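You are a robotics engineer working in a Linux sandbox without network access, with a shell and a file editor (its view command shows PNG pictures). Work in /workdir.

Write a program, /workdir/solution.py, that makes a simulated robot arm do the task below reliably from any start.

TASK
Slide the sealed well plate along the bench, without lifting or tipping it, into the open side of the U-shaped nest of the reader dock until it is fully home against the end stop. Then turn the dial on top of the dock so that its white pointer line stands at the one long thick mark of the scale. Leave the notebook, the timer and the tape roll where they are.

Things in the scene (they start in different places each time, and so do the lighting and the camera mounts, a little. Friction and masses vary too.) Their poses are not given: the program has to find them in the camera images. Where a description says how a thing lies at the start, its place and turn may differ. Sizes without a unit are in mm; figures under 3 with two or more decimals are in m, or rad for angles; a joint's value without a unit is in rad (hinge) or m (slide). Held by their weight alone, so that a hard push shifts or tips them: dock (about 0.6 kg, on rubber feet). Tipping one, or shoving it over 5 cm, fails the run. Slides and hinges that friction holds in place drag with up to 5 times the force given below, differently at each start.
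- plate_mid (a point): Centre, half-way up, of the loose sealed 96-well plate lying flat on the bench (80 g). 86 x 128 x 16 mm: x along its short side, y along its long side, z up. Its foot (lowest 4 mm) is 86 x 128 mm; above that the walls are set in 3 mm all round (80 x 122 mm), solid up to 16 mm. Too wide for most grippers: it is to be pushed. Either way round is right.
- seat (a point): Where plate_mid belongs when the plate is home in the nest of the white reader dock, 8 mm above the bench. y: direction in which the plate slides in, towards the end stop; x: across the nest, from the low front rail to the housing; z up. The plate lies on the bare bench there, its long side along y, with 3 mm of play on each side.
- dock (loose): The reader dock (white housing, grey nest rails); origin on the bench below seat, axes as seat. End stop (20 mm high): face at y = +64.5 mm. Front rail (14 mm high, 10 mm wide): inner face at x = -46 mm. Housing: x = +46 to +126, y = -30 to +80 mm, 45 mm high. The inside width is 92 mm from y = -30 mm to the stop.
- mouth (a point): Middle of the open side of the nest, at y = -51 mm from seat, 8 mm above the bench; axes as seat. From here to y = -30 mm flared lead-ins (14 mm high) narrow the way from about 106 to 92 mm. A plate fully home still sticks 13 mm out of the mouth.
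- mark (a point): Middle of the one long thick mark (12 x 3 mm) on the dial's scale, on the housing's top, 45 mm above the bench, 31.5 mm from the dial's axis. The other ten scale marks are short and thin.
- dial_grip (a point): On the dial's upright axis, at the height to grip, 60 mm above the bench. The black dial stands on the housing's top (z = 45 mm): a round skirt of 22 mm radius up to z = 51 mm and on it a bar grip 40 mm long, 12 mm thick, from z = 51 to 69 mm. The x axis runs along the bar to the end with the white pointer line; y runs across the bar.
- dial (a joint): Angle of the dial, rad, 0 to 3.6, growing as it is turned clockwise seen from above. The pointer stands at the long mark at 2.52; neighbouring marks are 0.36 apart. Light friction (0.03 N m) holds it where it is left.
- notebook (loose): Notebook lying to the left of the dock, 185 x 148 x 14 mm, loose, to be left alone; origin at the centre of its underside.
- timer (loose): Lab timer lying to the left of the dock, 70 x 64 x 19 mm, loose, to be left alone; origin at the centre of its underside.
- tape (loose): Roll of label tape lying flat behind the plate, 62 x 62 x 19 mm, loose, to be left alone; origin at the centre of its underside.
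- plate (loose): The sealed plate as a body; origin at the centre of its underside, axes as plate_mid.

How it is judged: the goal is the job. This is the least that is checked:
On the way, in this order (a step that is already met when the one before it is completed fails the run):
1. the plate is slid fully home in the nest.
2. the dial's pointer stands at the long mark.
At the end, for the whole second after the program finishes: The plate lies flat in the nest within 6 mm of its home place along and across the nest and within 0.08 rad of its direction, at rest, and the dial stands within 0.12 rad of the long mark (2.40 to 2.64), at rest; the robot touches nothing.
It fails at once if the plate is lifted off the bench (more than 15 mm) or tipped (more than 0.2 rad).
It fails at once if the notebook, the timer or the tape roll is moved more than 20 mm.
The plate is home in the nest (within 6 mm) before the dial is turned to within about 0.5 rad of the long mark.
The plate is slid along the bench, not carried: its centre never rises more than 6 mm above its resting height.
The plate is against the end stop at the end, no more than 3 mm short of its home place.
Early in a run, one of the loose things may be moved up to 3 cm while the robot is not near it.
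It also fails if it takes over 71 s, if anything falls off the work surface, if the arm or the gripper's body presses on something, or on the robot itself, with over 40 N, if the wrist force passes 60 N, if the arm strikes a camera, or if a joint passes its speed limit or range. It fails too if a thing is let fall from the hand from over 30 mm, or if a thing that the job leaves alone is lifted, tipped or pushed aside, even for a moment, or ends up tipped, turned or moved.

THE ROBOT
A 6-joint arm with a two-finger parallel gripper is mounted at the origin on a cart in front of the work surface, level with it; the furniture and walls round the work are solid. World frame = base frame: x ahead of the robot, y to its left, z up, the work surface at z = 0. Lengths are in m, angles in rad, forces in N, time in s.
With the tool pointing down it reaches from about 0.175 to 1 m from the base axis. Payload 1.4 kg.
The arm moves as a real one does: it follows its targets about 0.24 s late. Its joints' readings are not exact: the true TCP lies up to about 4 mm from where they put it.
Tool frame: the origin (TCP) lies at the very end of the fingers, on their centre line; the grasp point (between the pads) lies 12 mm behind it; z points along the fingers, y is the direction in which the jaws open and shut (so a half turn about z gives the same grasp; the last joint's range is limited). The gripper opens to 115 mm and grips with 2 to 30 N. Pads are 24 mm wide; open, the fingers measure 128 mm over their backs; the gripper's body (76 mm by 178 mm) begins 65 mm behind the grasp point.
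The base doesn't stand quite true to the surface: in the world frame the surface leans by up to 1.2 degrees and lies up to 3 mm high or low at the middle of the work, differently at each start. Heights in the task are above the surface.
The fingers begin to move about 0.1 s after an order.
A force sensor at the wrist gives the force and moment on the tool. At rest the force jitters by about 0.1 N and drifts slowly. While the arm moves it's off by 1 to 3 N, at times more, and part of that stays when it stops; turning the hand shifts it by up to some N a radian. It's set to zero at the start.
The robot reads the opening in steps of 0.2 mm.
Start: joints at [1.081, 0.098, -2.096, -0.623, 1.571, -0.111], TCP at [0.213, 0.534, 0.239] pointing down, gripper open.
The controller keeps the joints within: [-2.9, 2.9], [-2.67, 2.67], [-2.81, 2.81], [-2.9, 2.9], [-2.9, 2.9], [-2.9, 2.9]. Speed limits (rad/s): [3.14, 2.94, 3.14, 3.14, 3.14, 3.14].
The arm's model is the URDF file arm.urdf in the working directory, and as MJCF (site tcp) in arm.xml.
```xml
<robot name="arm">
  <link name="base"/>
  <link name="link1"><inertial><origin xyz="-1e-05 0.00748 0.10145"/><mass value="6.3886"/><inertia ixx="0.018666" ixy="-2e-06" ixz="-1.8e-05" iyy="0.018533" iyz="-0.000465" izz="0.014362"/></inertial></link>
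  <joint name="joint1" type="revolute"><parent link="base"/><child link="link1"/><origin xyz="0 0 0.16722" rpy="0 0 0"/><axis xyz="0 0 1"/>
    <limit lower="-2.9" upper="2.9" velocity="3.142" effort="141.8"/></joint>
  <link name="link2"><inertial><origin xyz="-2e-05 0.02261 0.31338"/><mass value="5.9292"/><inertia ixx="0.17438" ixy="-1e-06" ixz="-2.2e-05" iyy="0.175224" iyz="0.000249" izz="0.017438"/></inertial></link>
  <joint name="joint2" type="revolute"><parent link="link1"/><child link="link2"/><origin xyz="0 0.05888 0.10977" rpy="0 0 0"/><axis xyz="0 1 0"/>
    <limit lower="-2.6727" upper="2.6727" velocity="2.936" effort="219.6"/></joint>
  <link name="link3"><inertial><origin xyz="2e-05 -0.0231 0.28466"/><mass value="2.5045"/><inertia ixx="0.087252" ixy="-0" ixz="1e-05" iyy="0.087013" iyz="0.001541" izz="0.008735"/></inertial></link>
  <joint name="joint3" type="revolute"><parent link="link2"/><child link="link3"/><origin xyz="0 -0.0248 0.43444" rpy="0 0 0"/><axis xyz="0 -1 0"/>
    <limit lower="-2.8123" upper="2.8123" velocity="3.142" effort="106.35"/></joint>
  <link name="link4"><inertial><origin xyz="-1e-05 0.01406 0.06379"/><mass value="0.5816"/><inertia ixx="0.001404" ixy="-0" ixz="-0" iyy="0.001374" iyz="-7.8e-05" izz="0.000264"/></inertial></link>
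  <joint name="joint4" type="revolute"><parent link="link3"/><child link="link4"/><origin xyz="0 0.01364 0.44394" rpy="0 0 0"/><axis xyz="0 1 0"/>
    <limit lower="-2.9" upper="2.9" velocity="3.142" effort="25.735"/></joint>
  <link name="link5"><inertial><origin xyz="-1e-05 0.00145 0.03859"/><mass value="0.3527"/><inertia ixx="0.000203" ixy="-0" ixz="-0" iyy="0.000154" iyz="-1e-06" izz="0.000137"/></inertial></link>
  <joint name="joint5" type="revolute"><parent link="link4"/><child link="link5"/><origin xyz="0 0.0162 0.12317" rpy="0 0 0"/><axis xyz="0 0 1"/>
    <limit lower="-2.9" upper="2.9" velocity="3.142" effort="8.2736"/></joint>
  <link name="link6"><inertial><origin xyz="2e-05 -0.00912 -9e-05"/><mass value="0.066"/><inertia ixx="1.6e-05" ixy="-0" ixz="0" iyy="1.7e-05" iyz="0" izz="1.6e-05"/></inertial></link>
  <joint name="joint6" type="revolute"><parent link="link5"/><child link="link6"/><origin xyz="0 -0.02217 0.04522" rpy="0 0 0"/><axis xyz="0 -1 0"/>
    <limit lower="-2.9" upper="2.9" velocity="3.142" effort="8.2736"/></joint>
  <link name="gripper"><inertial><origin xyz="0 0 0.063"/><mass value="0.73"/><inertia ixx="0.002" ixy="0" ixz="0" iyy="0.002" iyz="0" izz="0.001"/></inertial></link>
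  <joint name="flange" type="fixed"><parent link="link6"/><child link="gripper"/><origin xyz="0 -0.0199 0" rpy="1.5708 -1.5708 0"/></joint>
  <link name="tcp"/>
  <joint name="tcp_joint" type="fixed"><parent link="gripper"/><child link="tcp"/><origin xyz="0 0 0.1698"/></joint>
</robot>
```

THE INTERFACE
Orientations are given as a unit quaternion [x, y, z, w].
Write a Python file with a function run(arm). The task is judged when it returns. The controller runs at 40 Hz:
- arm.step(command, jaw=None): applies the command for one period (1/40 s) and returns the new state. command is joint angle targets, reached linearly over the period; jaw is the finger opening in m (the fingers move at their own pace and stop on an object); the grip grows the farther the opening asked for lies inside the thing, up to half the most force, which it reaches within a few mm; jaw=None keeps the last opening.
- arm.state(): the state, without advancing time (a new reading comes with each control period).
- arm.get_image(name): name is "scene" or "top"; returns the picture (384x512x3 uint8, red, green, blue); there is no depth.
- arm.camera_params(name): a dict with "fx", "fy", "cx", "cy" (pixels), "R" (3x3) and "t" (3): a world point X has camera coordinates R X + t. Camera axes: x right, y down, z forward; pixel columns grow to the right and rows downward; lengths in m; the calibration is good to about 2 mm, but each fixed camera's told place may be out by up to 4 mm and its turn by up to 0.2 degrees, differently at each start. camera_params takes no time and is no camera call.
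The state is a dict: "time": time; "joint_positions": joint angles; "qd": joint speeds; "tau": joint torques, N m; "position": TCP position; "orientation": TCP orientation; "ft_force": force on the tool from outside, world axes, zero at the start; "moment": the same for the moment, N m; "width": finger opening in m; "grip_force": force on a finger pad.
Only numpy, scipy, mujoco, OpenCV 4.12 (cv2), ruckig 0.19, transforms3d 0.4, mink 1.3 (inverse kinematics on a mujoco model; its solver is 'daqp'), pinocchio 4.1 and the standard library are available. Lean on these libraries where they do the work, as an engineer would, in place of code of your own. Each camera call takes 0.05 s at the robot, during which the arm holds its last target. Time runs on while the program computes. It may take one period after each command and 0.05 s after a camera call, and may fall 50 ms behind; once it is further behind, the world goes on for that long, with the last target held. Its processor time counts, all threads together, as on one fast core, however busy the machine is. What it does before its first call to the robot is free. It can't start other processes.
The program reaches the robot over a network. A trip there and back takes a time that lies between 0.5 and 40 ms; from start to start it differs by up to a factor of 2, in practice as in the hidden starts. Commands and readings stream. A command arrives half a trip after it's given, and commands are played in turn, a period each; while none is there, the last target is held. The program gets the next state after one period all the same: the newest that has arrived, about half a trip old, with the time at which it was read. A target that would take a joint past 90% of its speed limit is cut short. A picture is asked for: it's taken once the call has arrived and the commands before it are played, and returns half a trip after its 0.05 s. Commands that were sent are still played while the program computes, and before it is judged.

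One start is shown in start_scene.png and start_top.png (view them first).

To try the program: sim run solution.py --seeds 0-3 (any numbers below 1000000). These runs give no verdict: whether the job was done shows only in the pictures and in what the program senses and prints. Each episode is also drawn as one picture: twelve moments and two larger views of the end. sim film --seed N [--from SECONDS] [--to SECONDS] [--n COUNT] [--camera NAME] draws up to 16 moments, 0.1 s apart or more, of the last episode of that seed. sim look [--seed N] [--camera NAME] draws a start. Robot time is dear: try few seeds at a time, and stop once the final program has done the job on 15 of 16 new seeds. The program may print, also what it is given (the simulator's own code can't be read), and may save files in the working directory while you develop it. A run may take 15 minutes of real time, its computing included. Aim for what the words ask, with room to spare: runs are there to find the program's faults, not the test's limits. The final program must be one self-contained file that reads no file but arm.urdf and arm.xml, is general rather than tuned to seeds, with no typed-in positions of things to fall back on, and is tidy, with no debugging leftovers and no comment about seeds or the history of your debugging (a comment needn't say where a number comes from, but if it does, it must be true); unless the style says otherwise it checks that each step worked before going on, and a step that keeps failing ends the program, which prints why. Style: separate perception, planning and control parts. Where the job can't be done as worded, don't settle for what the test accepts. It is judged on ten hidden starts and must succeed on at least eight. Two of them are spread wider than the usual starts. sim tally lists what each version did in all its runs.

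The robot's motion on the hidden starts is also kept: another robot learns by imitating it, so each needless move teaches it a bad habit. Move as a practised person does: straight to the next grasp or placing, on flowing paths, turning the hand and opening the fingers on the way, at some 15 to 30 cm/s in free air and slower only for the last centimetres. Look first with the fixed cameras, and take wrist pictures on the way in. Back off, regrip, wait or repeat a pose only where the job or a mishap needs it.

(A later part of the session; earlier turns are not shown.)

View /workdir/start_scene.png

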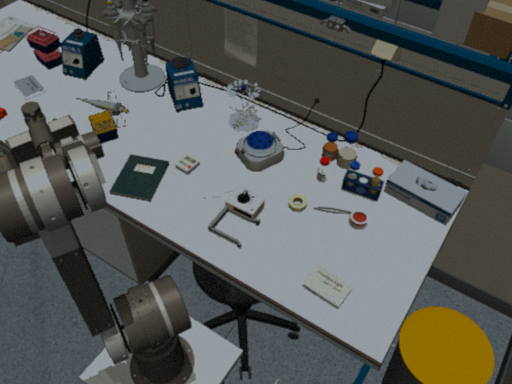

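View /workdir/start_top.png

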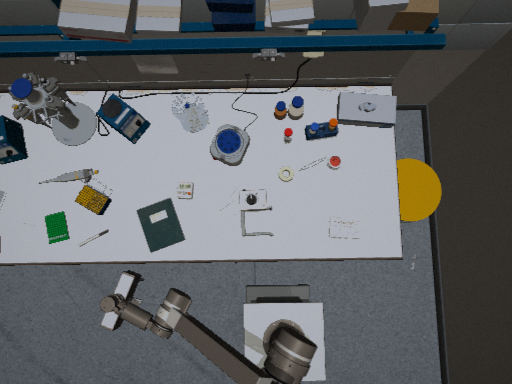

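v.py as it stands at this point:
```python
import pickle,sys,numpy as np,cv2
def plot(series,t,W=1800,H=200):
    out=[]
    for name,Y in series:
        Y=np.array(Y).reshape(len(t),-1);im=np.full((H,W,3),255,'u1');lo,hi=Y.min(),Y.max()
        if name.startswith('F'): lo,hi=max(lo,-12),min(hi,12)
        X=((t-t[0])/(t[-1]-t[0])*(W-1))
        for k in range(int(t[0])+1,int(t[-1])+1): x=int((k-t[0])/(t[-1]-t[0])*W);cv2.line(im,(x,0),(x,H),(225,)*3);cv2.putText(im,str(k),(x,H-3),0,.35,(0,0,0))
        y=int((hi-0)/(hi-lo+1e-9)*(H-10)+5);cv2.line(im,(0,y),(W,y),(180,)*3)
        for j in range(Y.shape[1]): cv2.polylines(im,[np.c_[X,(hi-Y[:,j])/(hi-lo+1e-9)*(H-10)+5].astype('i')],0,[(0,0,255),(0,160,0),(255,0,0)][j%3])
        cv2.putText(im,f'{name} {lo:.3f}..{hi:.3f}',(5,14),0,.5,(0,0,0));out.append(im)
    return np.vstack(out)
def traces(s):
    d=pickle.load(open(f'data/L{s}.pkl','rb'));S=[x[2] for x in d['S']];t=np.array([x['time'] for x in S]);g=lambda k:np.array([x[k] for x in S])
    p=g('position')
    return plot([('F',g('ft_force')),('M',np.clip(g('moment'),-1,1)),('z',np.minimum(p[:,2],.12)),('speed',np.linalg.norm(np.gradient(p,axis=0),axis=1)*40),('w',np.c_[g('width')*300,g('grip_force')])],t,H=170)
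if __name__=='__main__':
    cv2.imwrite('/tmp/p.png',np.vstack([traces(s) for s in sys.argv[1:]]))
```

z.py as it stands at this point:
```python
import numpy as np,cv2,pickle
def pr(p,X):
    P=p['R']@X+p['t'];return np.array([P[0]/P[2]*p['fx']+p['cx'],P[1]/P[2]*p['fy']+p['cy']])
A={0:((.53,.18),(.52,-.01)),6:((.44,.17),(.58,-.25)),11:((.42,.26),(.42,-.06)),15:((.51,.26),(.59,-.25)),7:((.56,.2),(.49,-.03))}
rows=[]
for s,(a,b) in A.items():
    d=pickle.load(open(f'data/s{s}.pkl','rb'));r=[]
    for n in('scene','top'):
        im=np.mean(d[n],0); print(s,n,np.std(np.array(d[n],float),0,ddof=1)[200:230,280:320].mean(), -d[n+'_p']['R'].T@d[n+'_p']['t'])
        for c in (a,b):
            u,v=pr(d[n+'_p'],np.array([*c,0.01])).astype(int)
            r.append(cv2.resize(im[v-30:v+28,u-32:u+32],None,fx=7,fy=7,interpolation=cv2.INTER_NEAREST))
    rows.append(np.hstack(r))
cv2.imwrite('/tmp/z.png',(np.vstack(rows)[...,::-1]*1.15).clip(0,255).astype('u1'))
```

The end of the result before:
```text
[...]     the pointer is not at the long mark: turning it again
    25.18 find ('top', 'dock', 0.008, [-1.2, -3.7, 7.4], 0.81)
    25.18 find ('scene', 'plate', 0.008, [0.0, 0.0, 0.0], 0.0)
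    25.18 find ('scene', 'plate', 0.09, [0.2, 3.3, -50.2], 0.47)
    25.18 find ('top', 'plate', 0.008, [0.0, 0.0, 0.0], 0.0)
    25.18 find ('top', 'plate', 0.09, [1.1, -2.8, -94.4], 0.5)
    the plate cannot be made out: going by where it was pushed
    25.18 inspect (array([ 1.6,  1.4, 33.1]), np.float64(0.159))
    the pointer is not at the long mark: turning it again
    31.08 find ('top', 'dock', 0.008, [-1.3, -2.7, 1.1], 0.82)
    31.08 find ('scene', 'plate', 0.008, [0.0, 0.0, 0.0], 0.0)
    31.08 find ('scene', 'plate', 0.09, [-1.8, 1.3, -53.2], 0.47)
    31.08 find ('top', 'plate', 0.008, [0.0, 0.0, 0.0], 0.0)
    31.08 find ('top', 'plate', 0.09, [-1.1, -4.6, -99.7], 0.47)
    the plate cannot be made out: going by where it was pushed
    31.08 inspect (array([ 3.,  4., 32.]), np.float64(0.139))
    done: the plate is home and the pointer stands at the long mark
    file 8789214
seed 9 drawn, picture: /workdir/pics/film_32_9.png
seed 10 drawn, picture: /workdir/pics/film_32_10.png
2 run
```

```bash
cd /workdir; cat > ov4.py <<'E'
from pl import *
import pickle,sys
class A:
    def __init__(s,d): s.d=d;s.st=d['I'][0][2]
    def get_image(s,n): return [i for k,i,_ in s.d['I'] if k==n][0]
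    def camera_params(s,n): return s.d['P'][n]
    def state(s): return s.st
if __name__=='__main__':
  R=[]
  for s in sys.argv[1:]:
    d=pickle.load(open(f'data/L{s}.pkl','rb'));a=A(d);T=Task(a);W=T.world
    for n,im,st in d['I'][2:]:
        a.st=st;c=getattr(W,n);cl=c.clear_view(T.hand.capsules(),im.shape)
        u,v=c.project(np.r_[(W.dock[:2]*2+np.clip(st['position'][:2],[.45,-.3],[.6,.1]))/3+[.03,-.02],.02]).astype(int)-(60,45)
        z=lambda i,k:cv2.resize(i[v:v+90,u:u+120],None,fx=4,fy=4,interpolation=k)
        o=z(im,cv2.INTER_CUBIC);o[cv2.Canny(z(cl*255,0),50,100)>0]=(255,0,0);cv2.putText(o,f'{s} {st["time"]:.1f}',(3,15),0,.6,(0,255,255),2);R.append(o)
  R=R[:20]
  while len(R)%4: R.append(R[0]*0)
  cv2.imwrite('/tmp/z.png',np.vstack([np.hstack(R[i:i+4]) for i in range(0,len(R),4)])[...,::-1])
E
python ov4.py 9 10; python v.py 9 10
```

View /tmp/z.png

View /tmp/p.png

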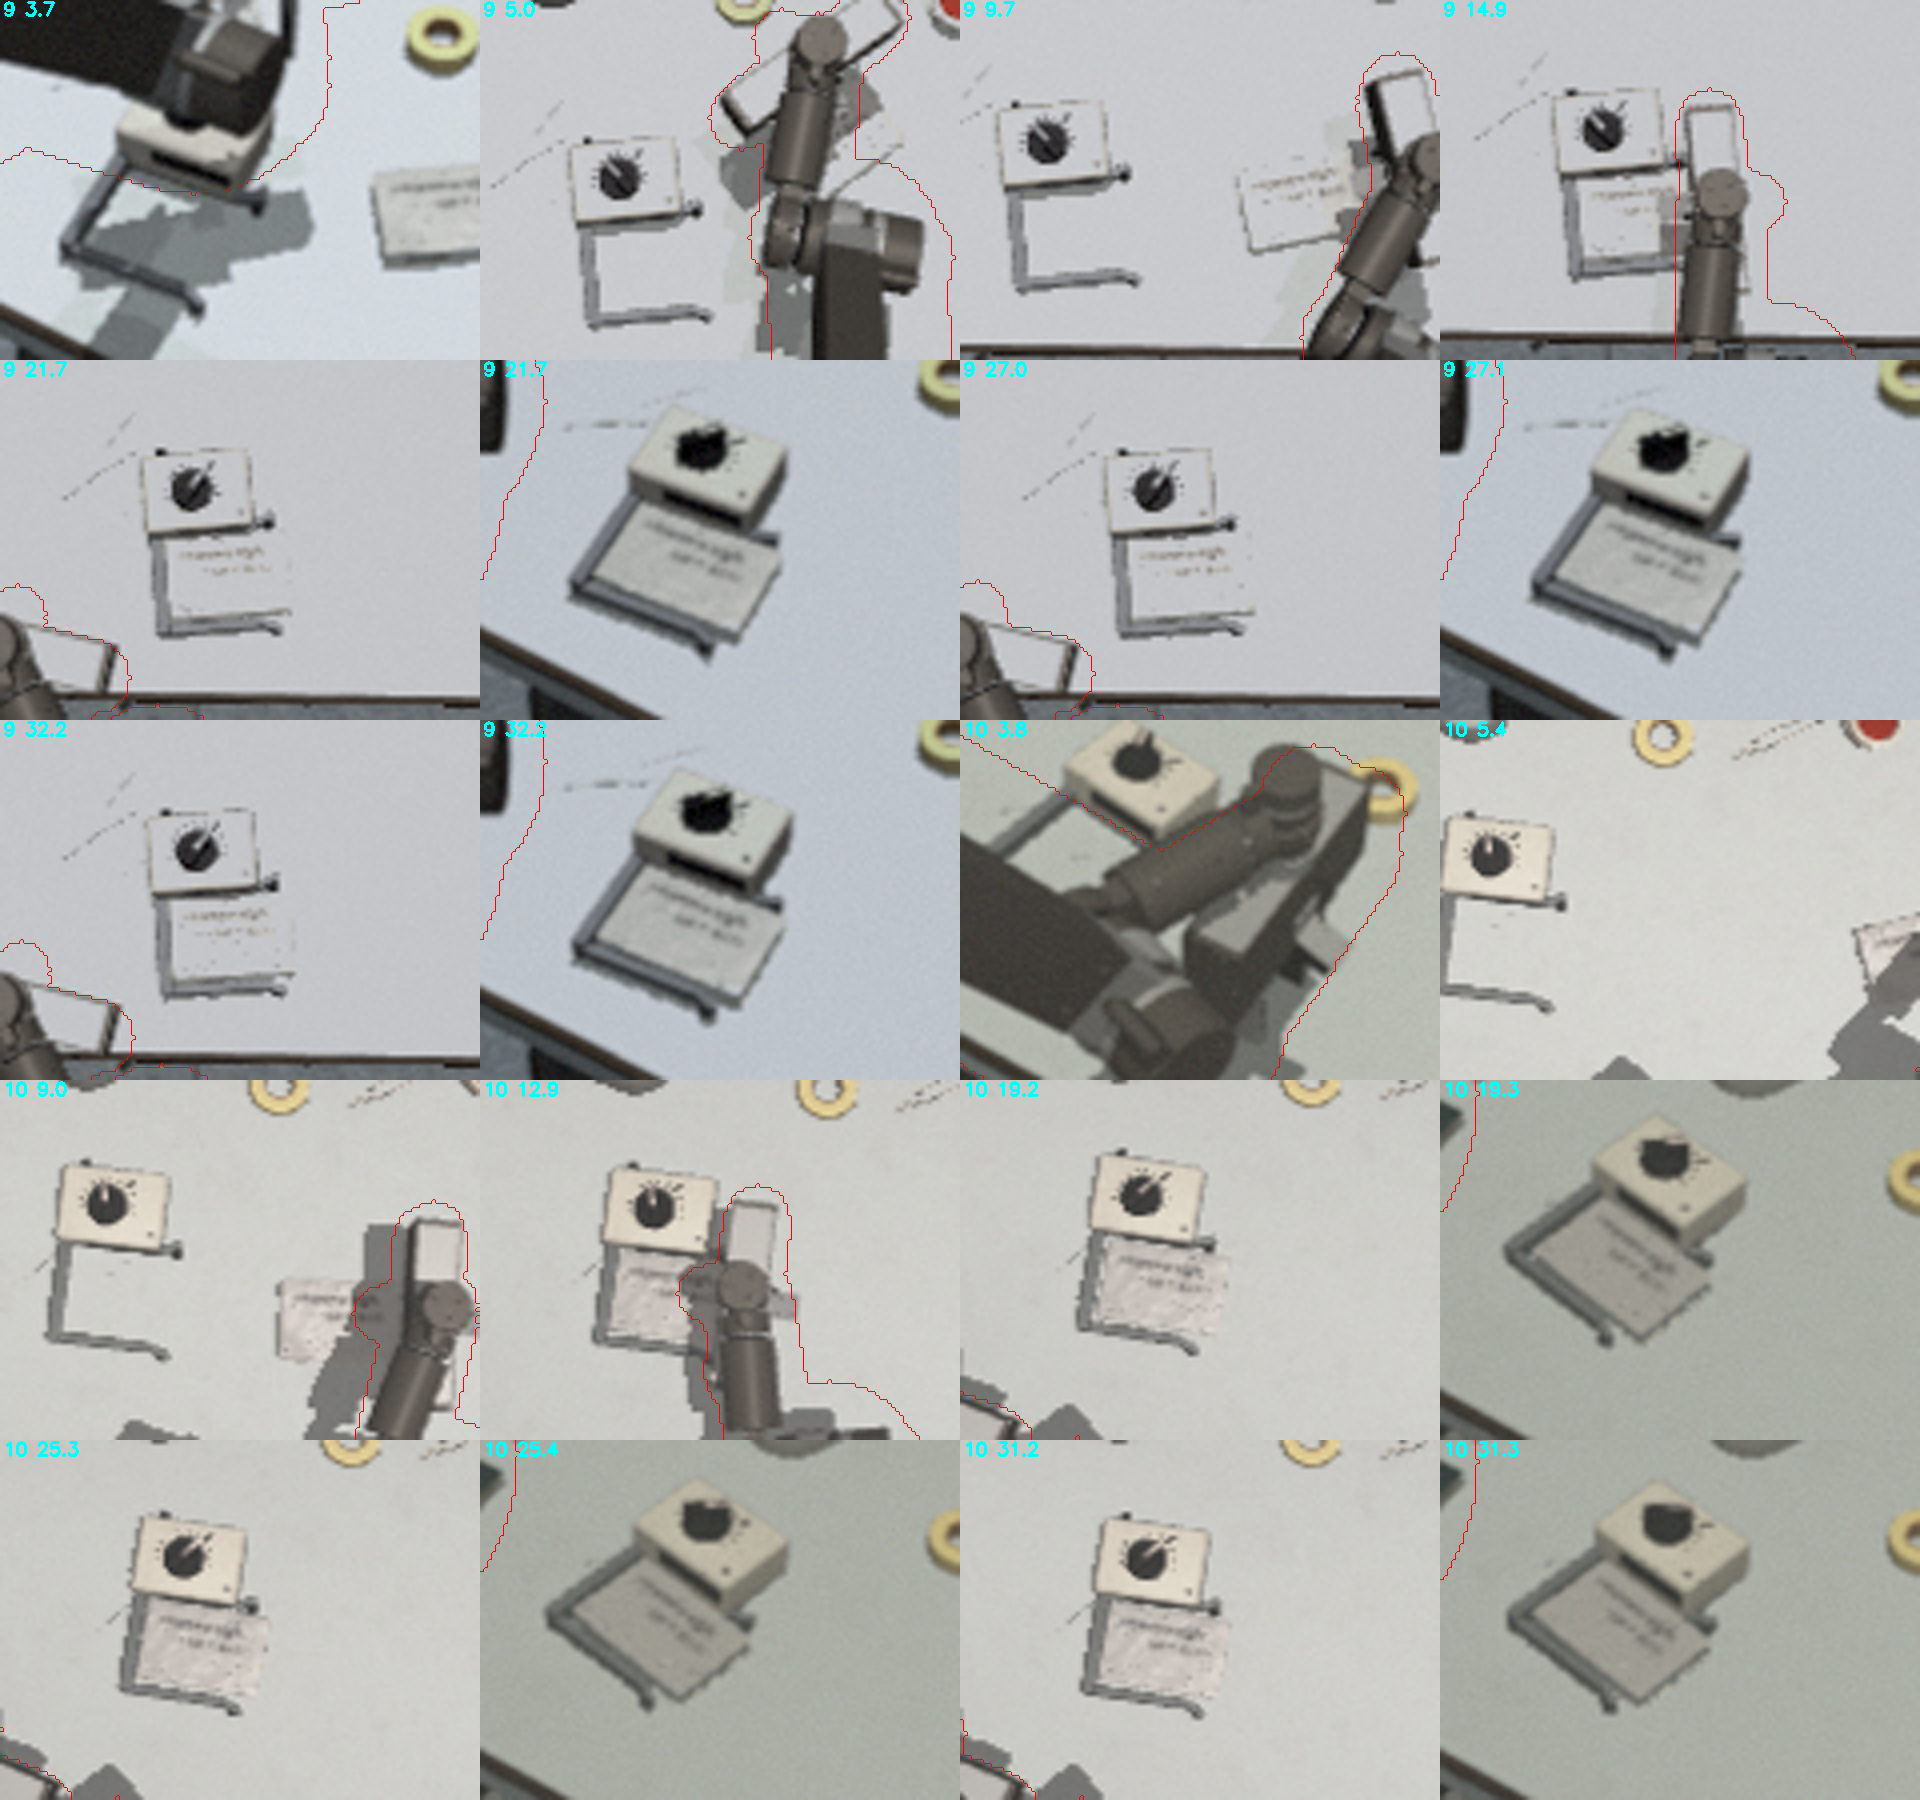

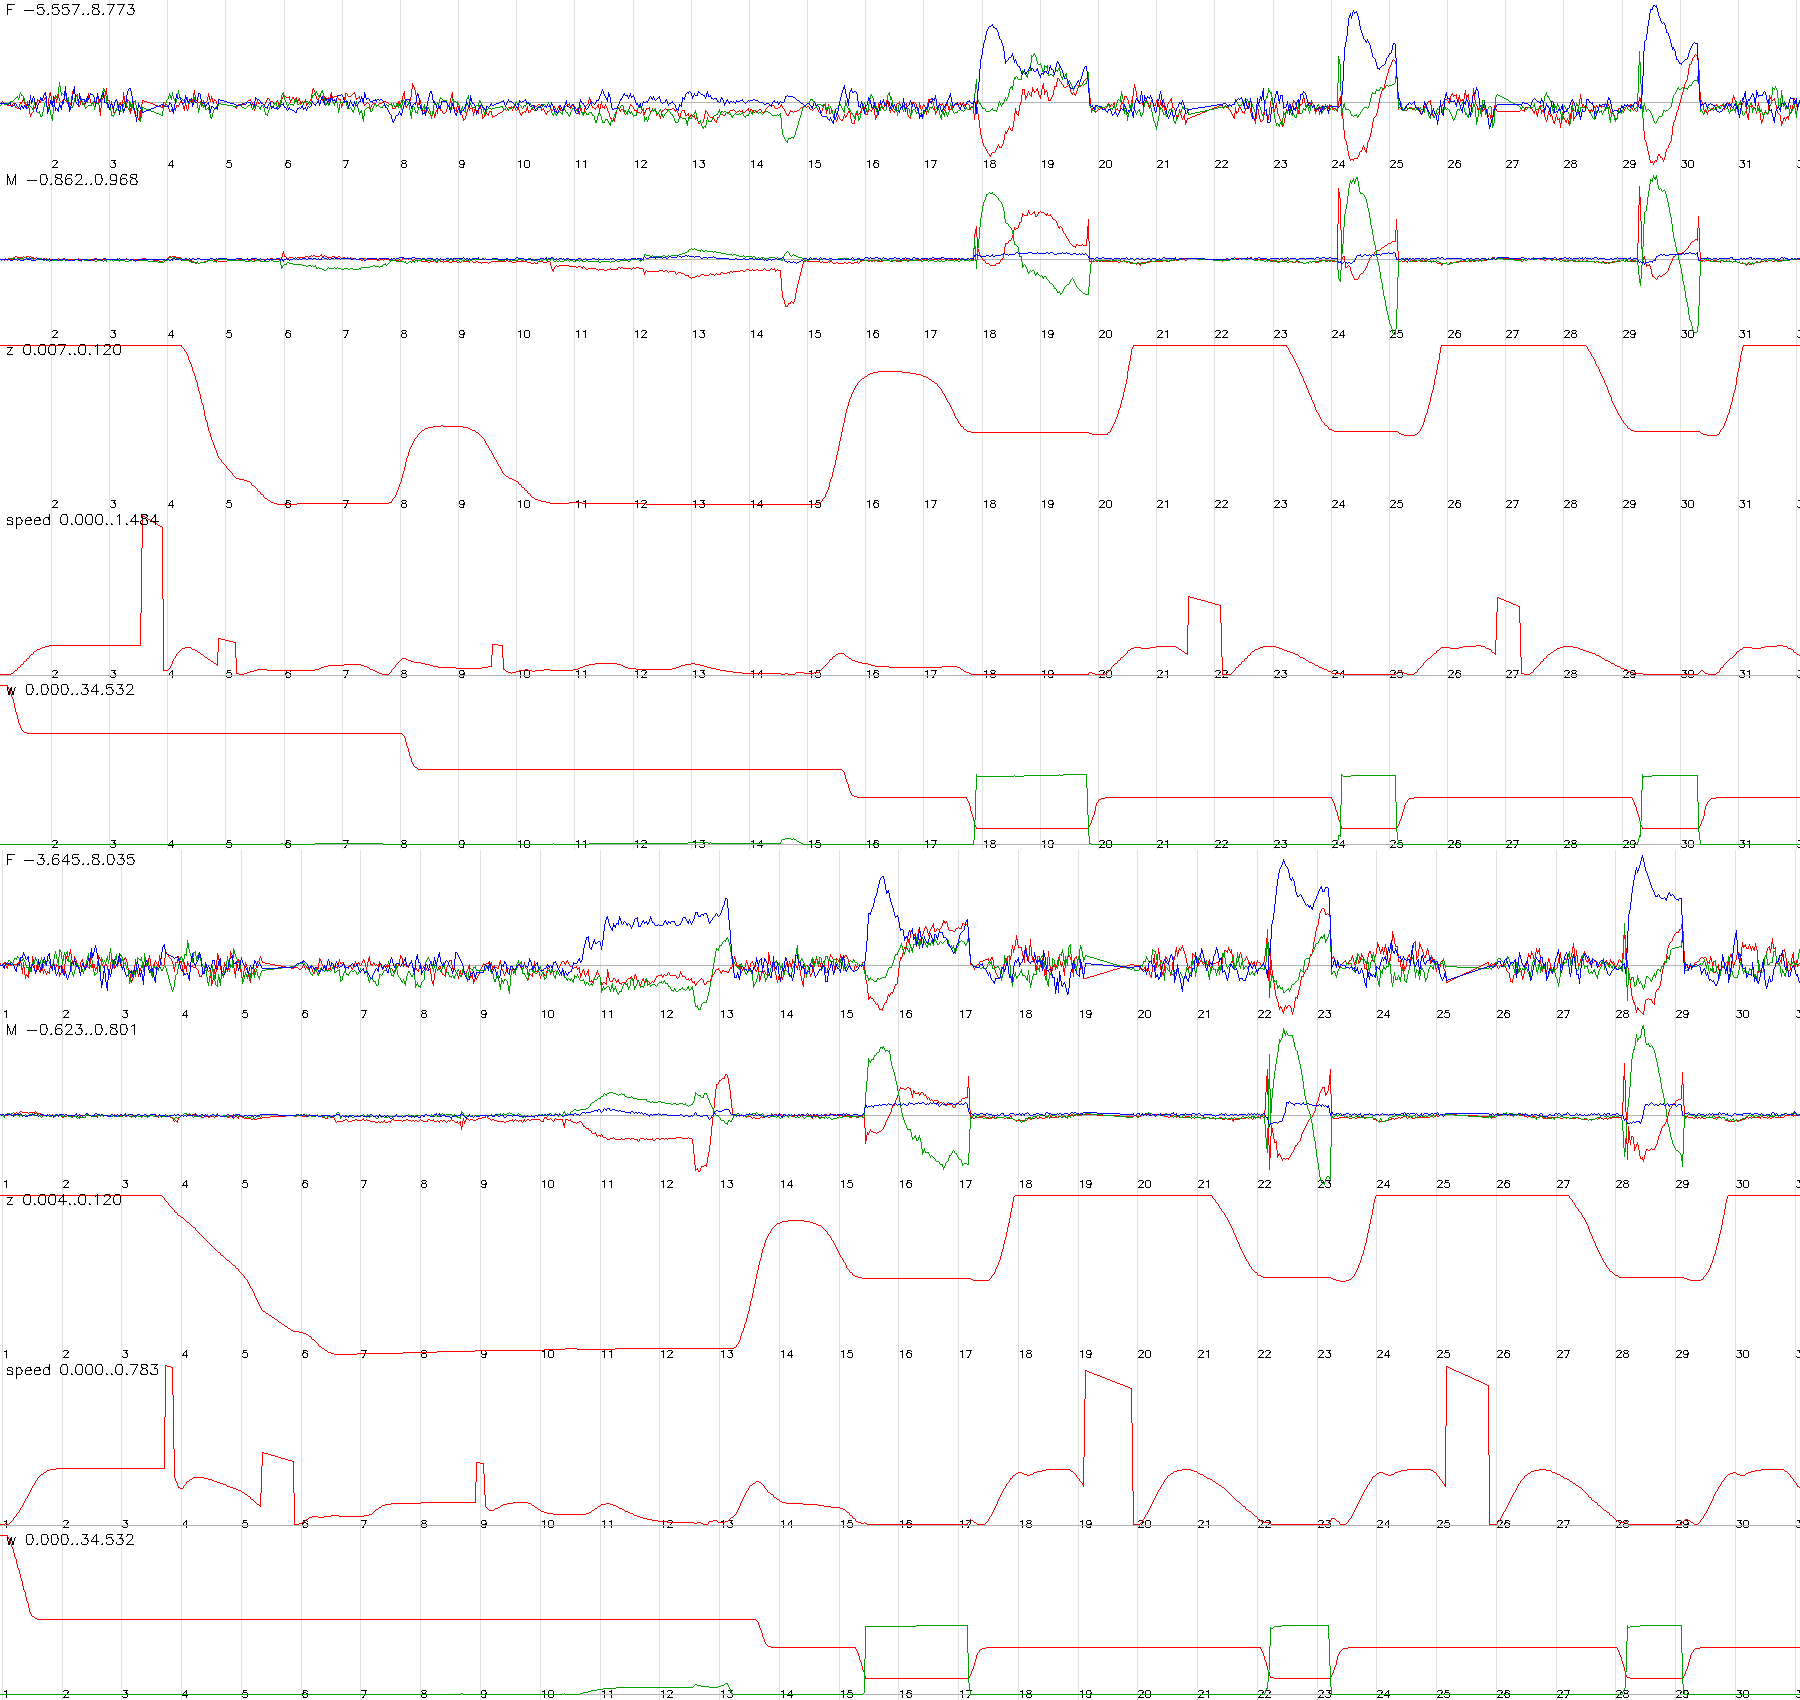

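```bash
cd /workdir; cat > t8.py <<'E'
from ov4 import *
R=[]
for s in(9,10):
    d=pickle.load(open(f'data/L{s}.pkl','rb'));a=A(d);T=Task(a);W=T.world
    S=d['S'];t=np.array([x[2]['time'] for x in S]);g=np.array([x[2]['grip_force'] for x in S])
    print('grip',g[(t>6)&(t<15)][::8].round(2))
    held=[i for i in range(len(S)-1) if g[i]>10 and g[i+1]<10];yaws=[]
    for i in held: T.hand.state=S[i][2];yaws.append(T.hand.pose[3])
    def take(c,im): a.get_image=lambda n:im;return c.take()
    I=d['I'];pairs=[(I[0],I[1])]+[(I[-6+2*k],I[-5+2*k]) for k in range(3)]
    for k,(it,isn) in enumerate(pairs):
        ims={W.top:take(W.top,it[1]),W.scene:take(W.scene,isn[1])};a.st=it[2];W.update_dock(ims[W.top],T.hand.capsules())
        out=[]
        for c in ims:
            m=lambda p:dial_model(c,np.r_[p[:2],W.dock[2]],p[2]); x0=np.r_[W.dock[:2],find_pointer(W.top,ims[W.top],W.dock)]
            f=ModelFit(c,ims[c],m,m(x0)[1:],pad=2);x=f.refine(x0,[2e-4,2e-4,.02],10);out.append(np.r_[local(W.dock,x[:2])*1e3,x[2]].round(2))
            P=Grid(.0004,(-.045,-.045),(.045,.045)).xy[::-1,::-1]
            for h in(.045,.069):
                im=(c.sample(cv2.resize([it,isn][c.oblique][1],None,fx=1,fy=1),place(W.dock,P+DIAL_AXIS),h)*1.2).clip(0,255).astype('u1');cv2.circle(im,(112,112),55,(255,0,0));cv2.line(im,(112,112),(int(112+110*np.sin(.71)),int(112-110*np.cos(.71))),(0,255,0));R.append(im)
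        print(s,k,'hand',wrap(yaws[k-1]-np.pi/2-W.dock[2],np.pi).round(3) if k else None,x0[2].round(2),out)
        if k:
            T.hand.state=it[2]; j=np.searchsorted(t,it[2]['time'])-1; p1=T.hand.pose;T.hand.state=S[j][2];p0=T.hand.pose
            o=find_hand(W.top,ims[W.top],p1);print('   t',t[j],it[2]['time'],'moved',((p1-p0)[:2]*1e3).round(1),'offset',None if o is None else (o*1e3).round(1))
cv2.imwrite('/tmp/z.png',np.vstack([np.hstack(R[i:i+8]) for i in range(0,32,8)])[...,::-1])
E
python t8.py
```

View /tmp/z.png

```text
grip [0.14 0.12 0.19 0.26 0.27 0.28 0.27 0.26 0.23 0.06 0.   0.   0.   0.
 0.   0.   0.   0.   0.   0.   0.   0.   0.   0.12 0.12 0.16 0.25 0.28
 0.25 0.23 0.23 0.3  0.3  0.31 0.44 0.44 0.43 0.37 0.32 0.28 0.27 0.26
 0.74 1.35]
9 0 hand None 0.53 [array([0.13, 0.3 , 0.53]), array([-1.37, -1.74,  0.63])]
9 1 hand -0.692 -0.54 [array([-0.1 ,  0.03, -0.57]), array([-1.28, -1.16, -0.64])]
   t 21.5583 21.6583 moved [-11.2   9.8] offset [10.8 -3.3]
9 2 hand -0.694 -0.52 [array([-0.27,  0.14, -0.48]), array([-1.66, -0.66, -0.63])]
   t 26.8667 26.9583 moved [-10.4   9.4] offset [ 9.3 -2.7]
9 3 hand -0.7 -0.51 [array([-0.24,  0.54, -0.55]), array([-1.16, -1.28, -0.64])]
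   t 32.0583 32.1583 moved [-11.1  10.1] offset [ 9.9 -3.6]
grip [0.   0.   0.   0.15 0.11 0.11 0.11 0.13 0.1  0.1  0.11 0.1  0.13 0.11
 0.11 0.09 0.11 0.14 0.11 0.11 0.1  0.1  0.12 0.24 1.01 1.39 1.52 1.54
 1.56 1.56 1.55 1.55 1.55 1.91 1.83 0.4  0.   0.   0.   0.   0.   0.
 0.   0.  ]
10 0 hand None 0.29 [array([ 0.08, -0.05,  0.31]), array([-0.8 , -2.08,  0.39])]
10 1 hand -0.671 -0.48 [array([ 0.67,  0.24, -0.47]), array([ 0.51, -0.81, -0.59])]
   t 19.1333 19.2333 moved [-11.4   9.8] offset [ 9.9 -3. ]
10 2 hand -0.711 -0.55 [array([ 0.89,  0.03, -0.54]), array([ 0.97, -0.27, -0.64])]
   t 25.1833 25.275 moved [-10.6   9.3] offset [ 8.7 -2.7]
10 3 hand -0.705 -0.57 [array([ 0.63,  0.15, -0.63]), array([ 0.44, -1.25, -0.65])]
   t 31.0833 31.1833 moved [-11.3   9.9] offset [ 9.6 -3.3]
```

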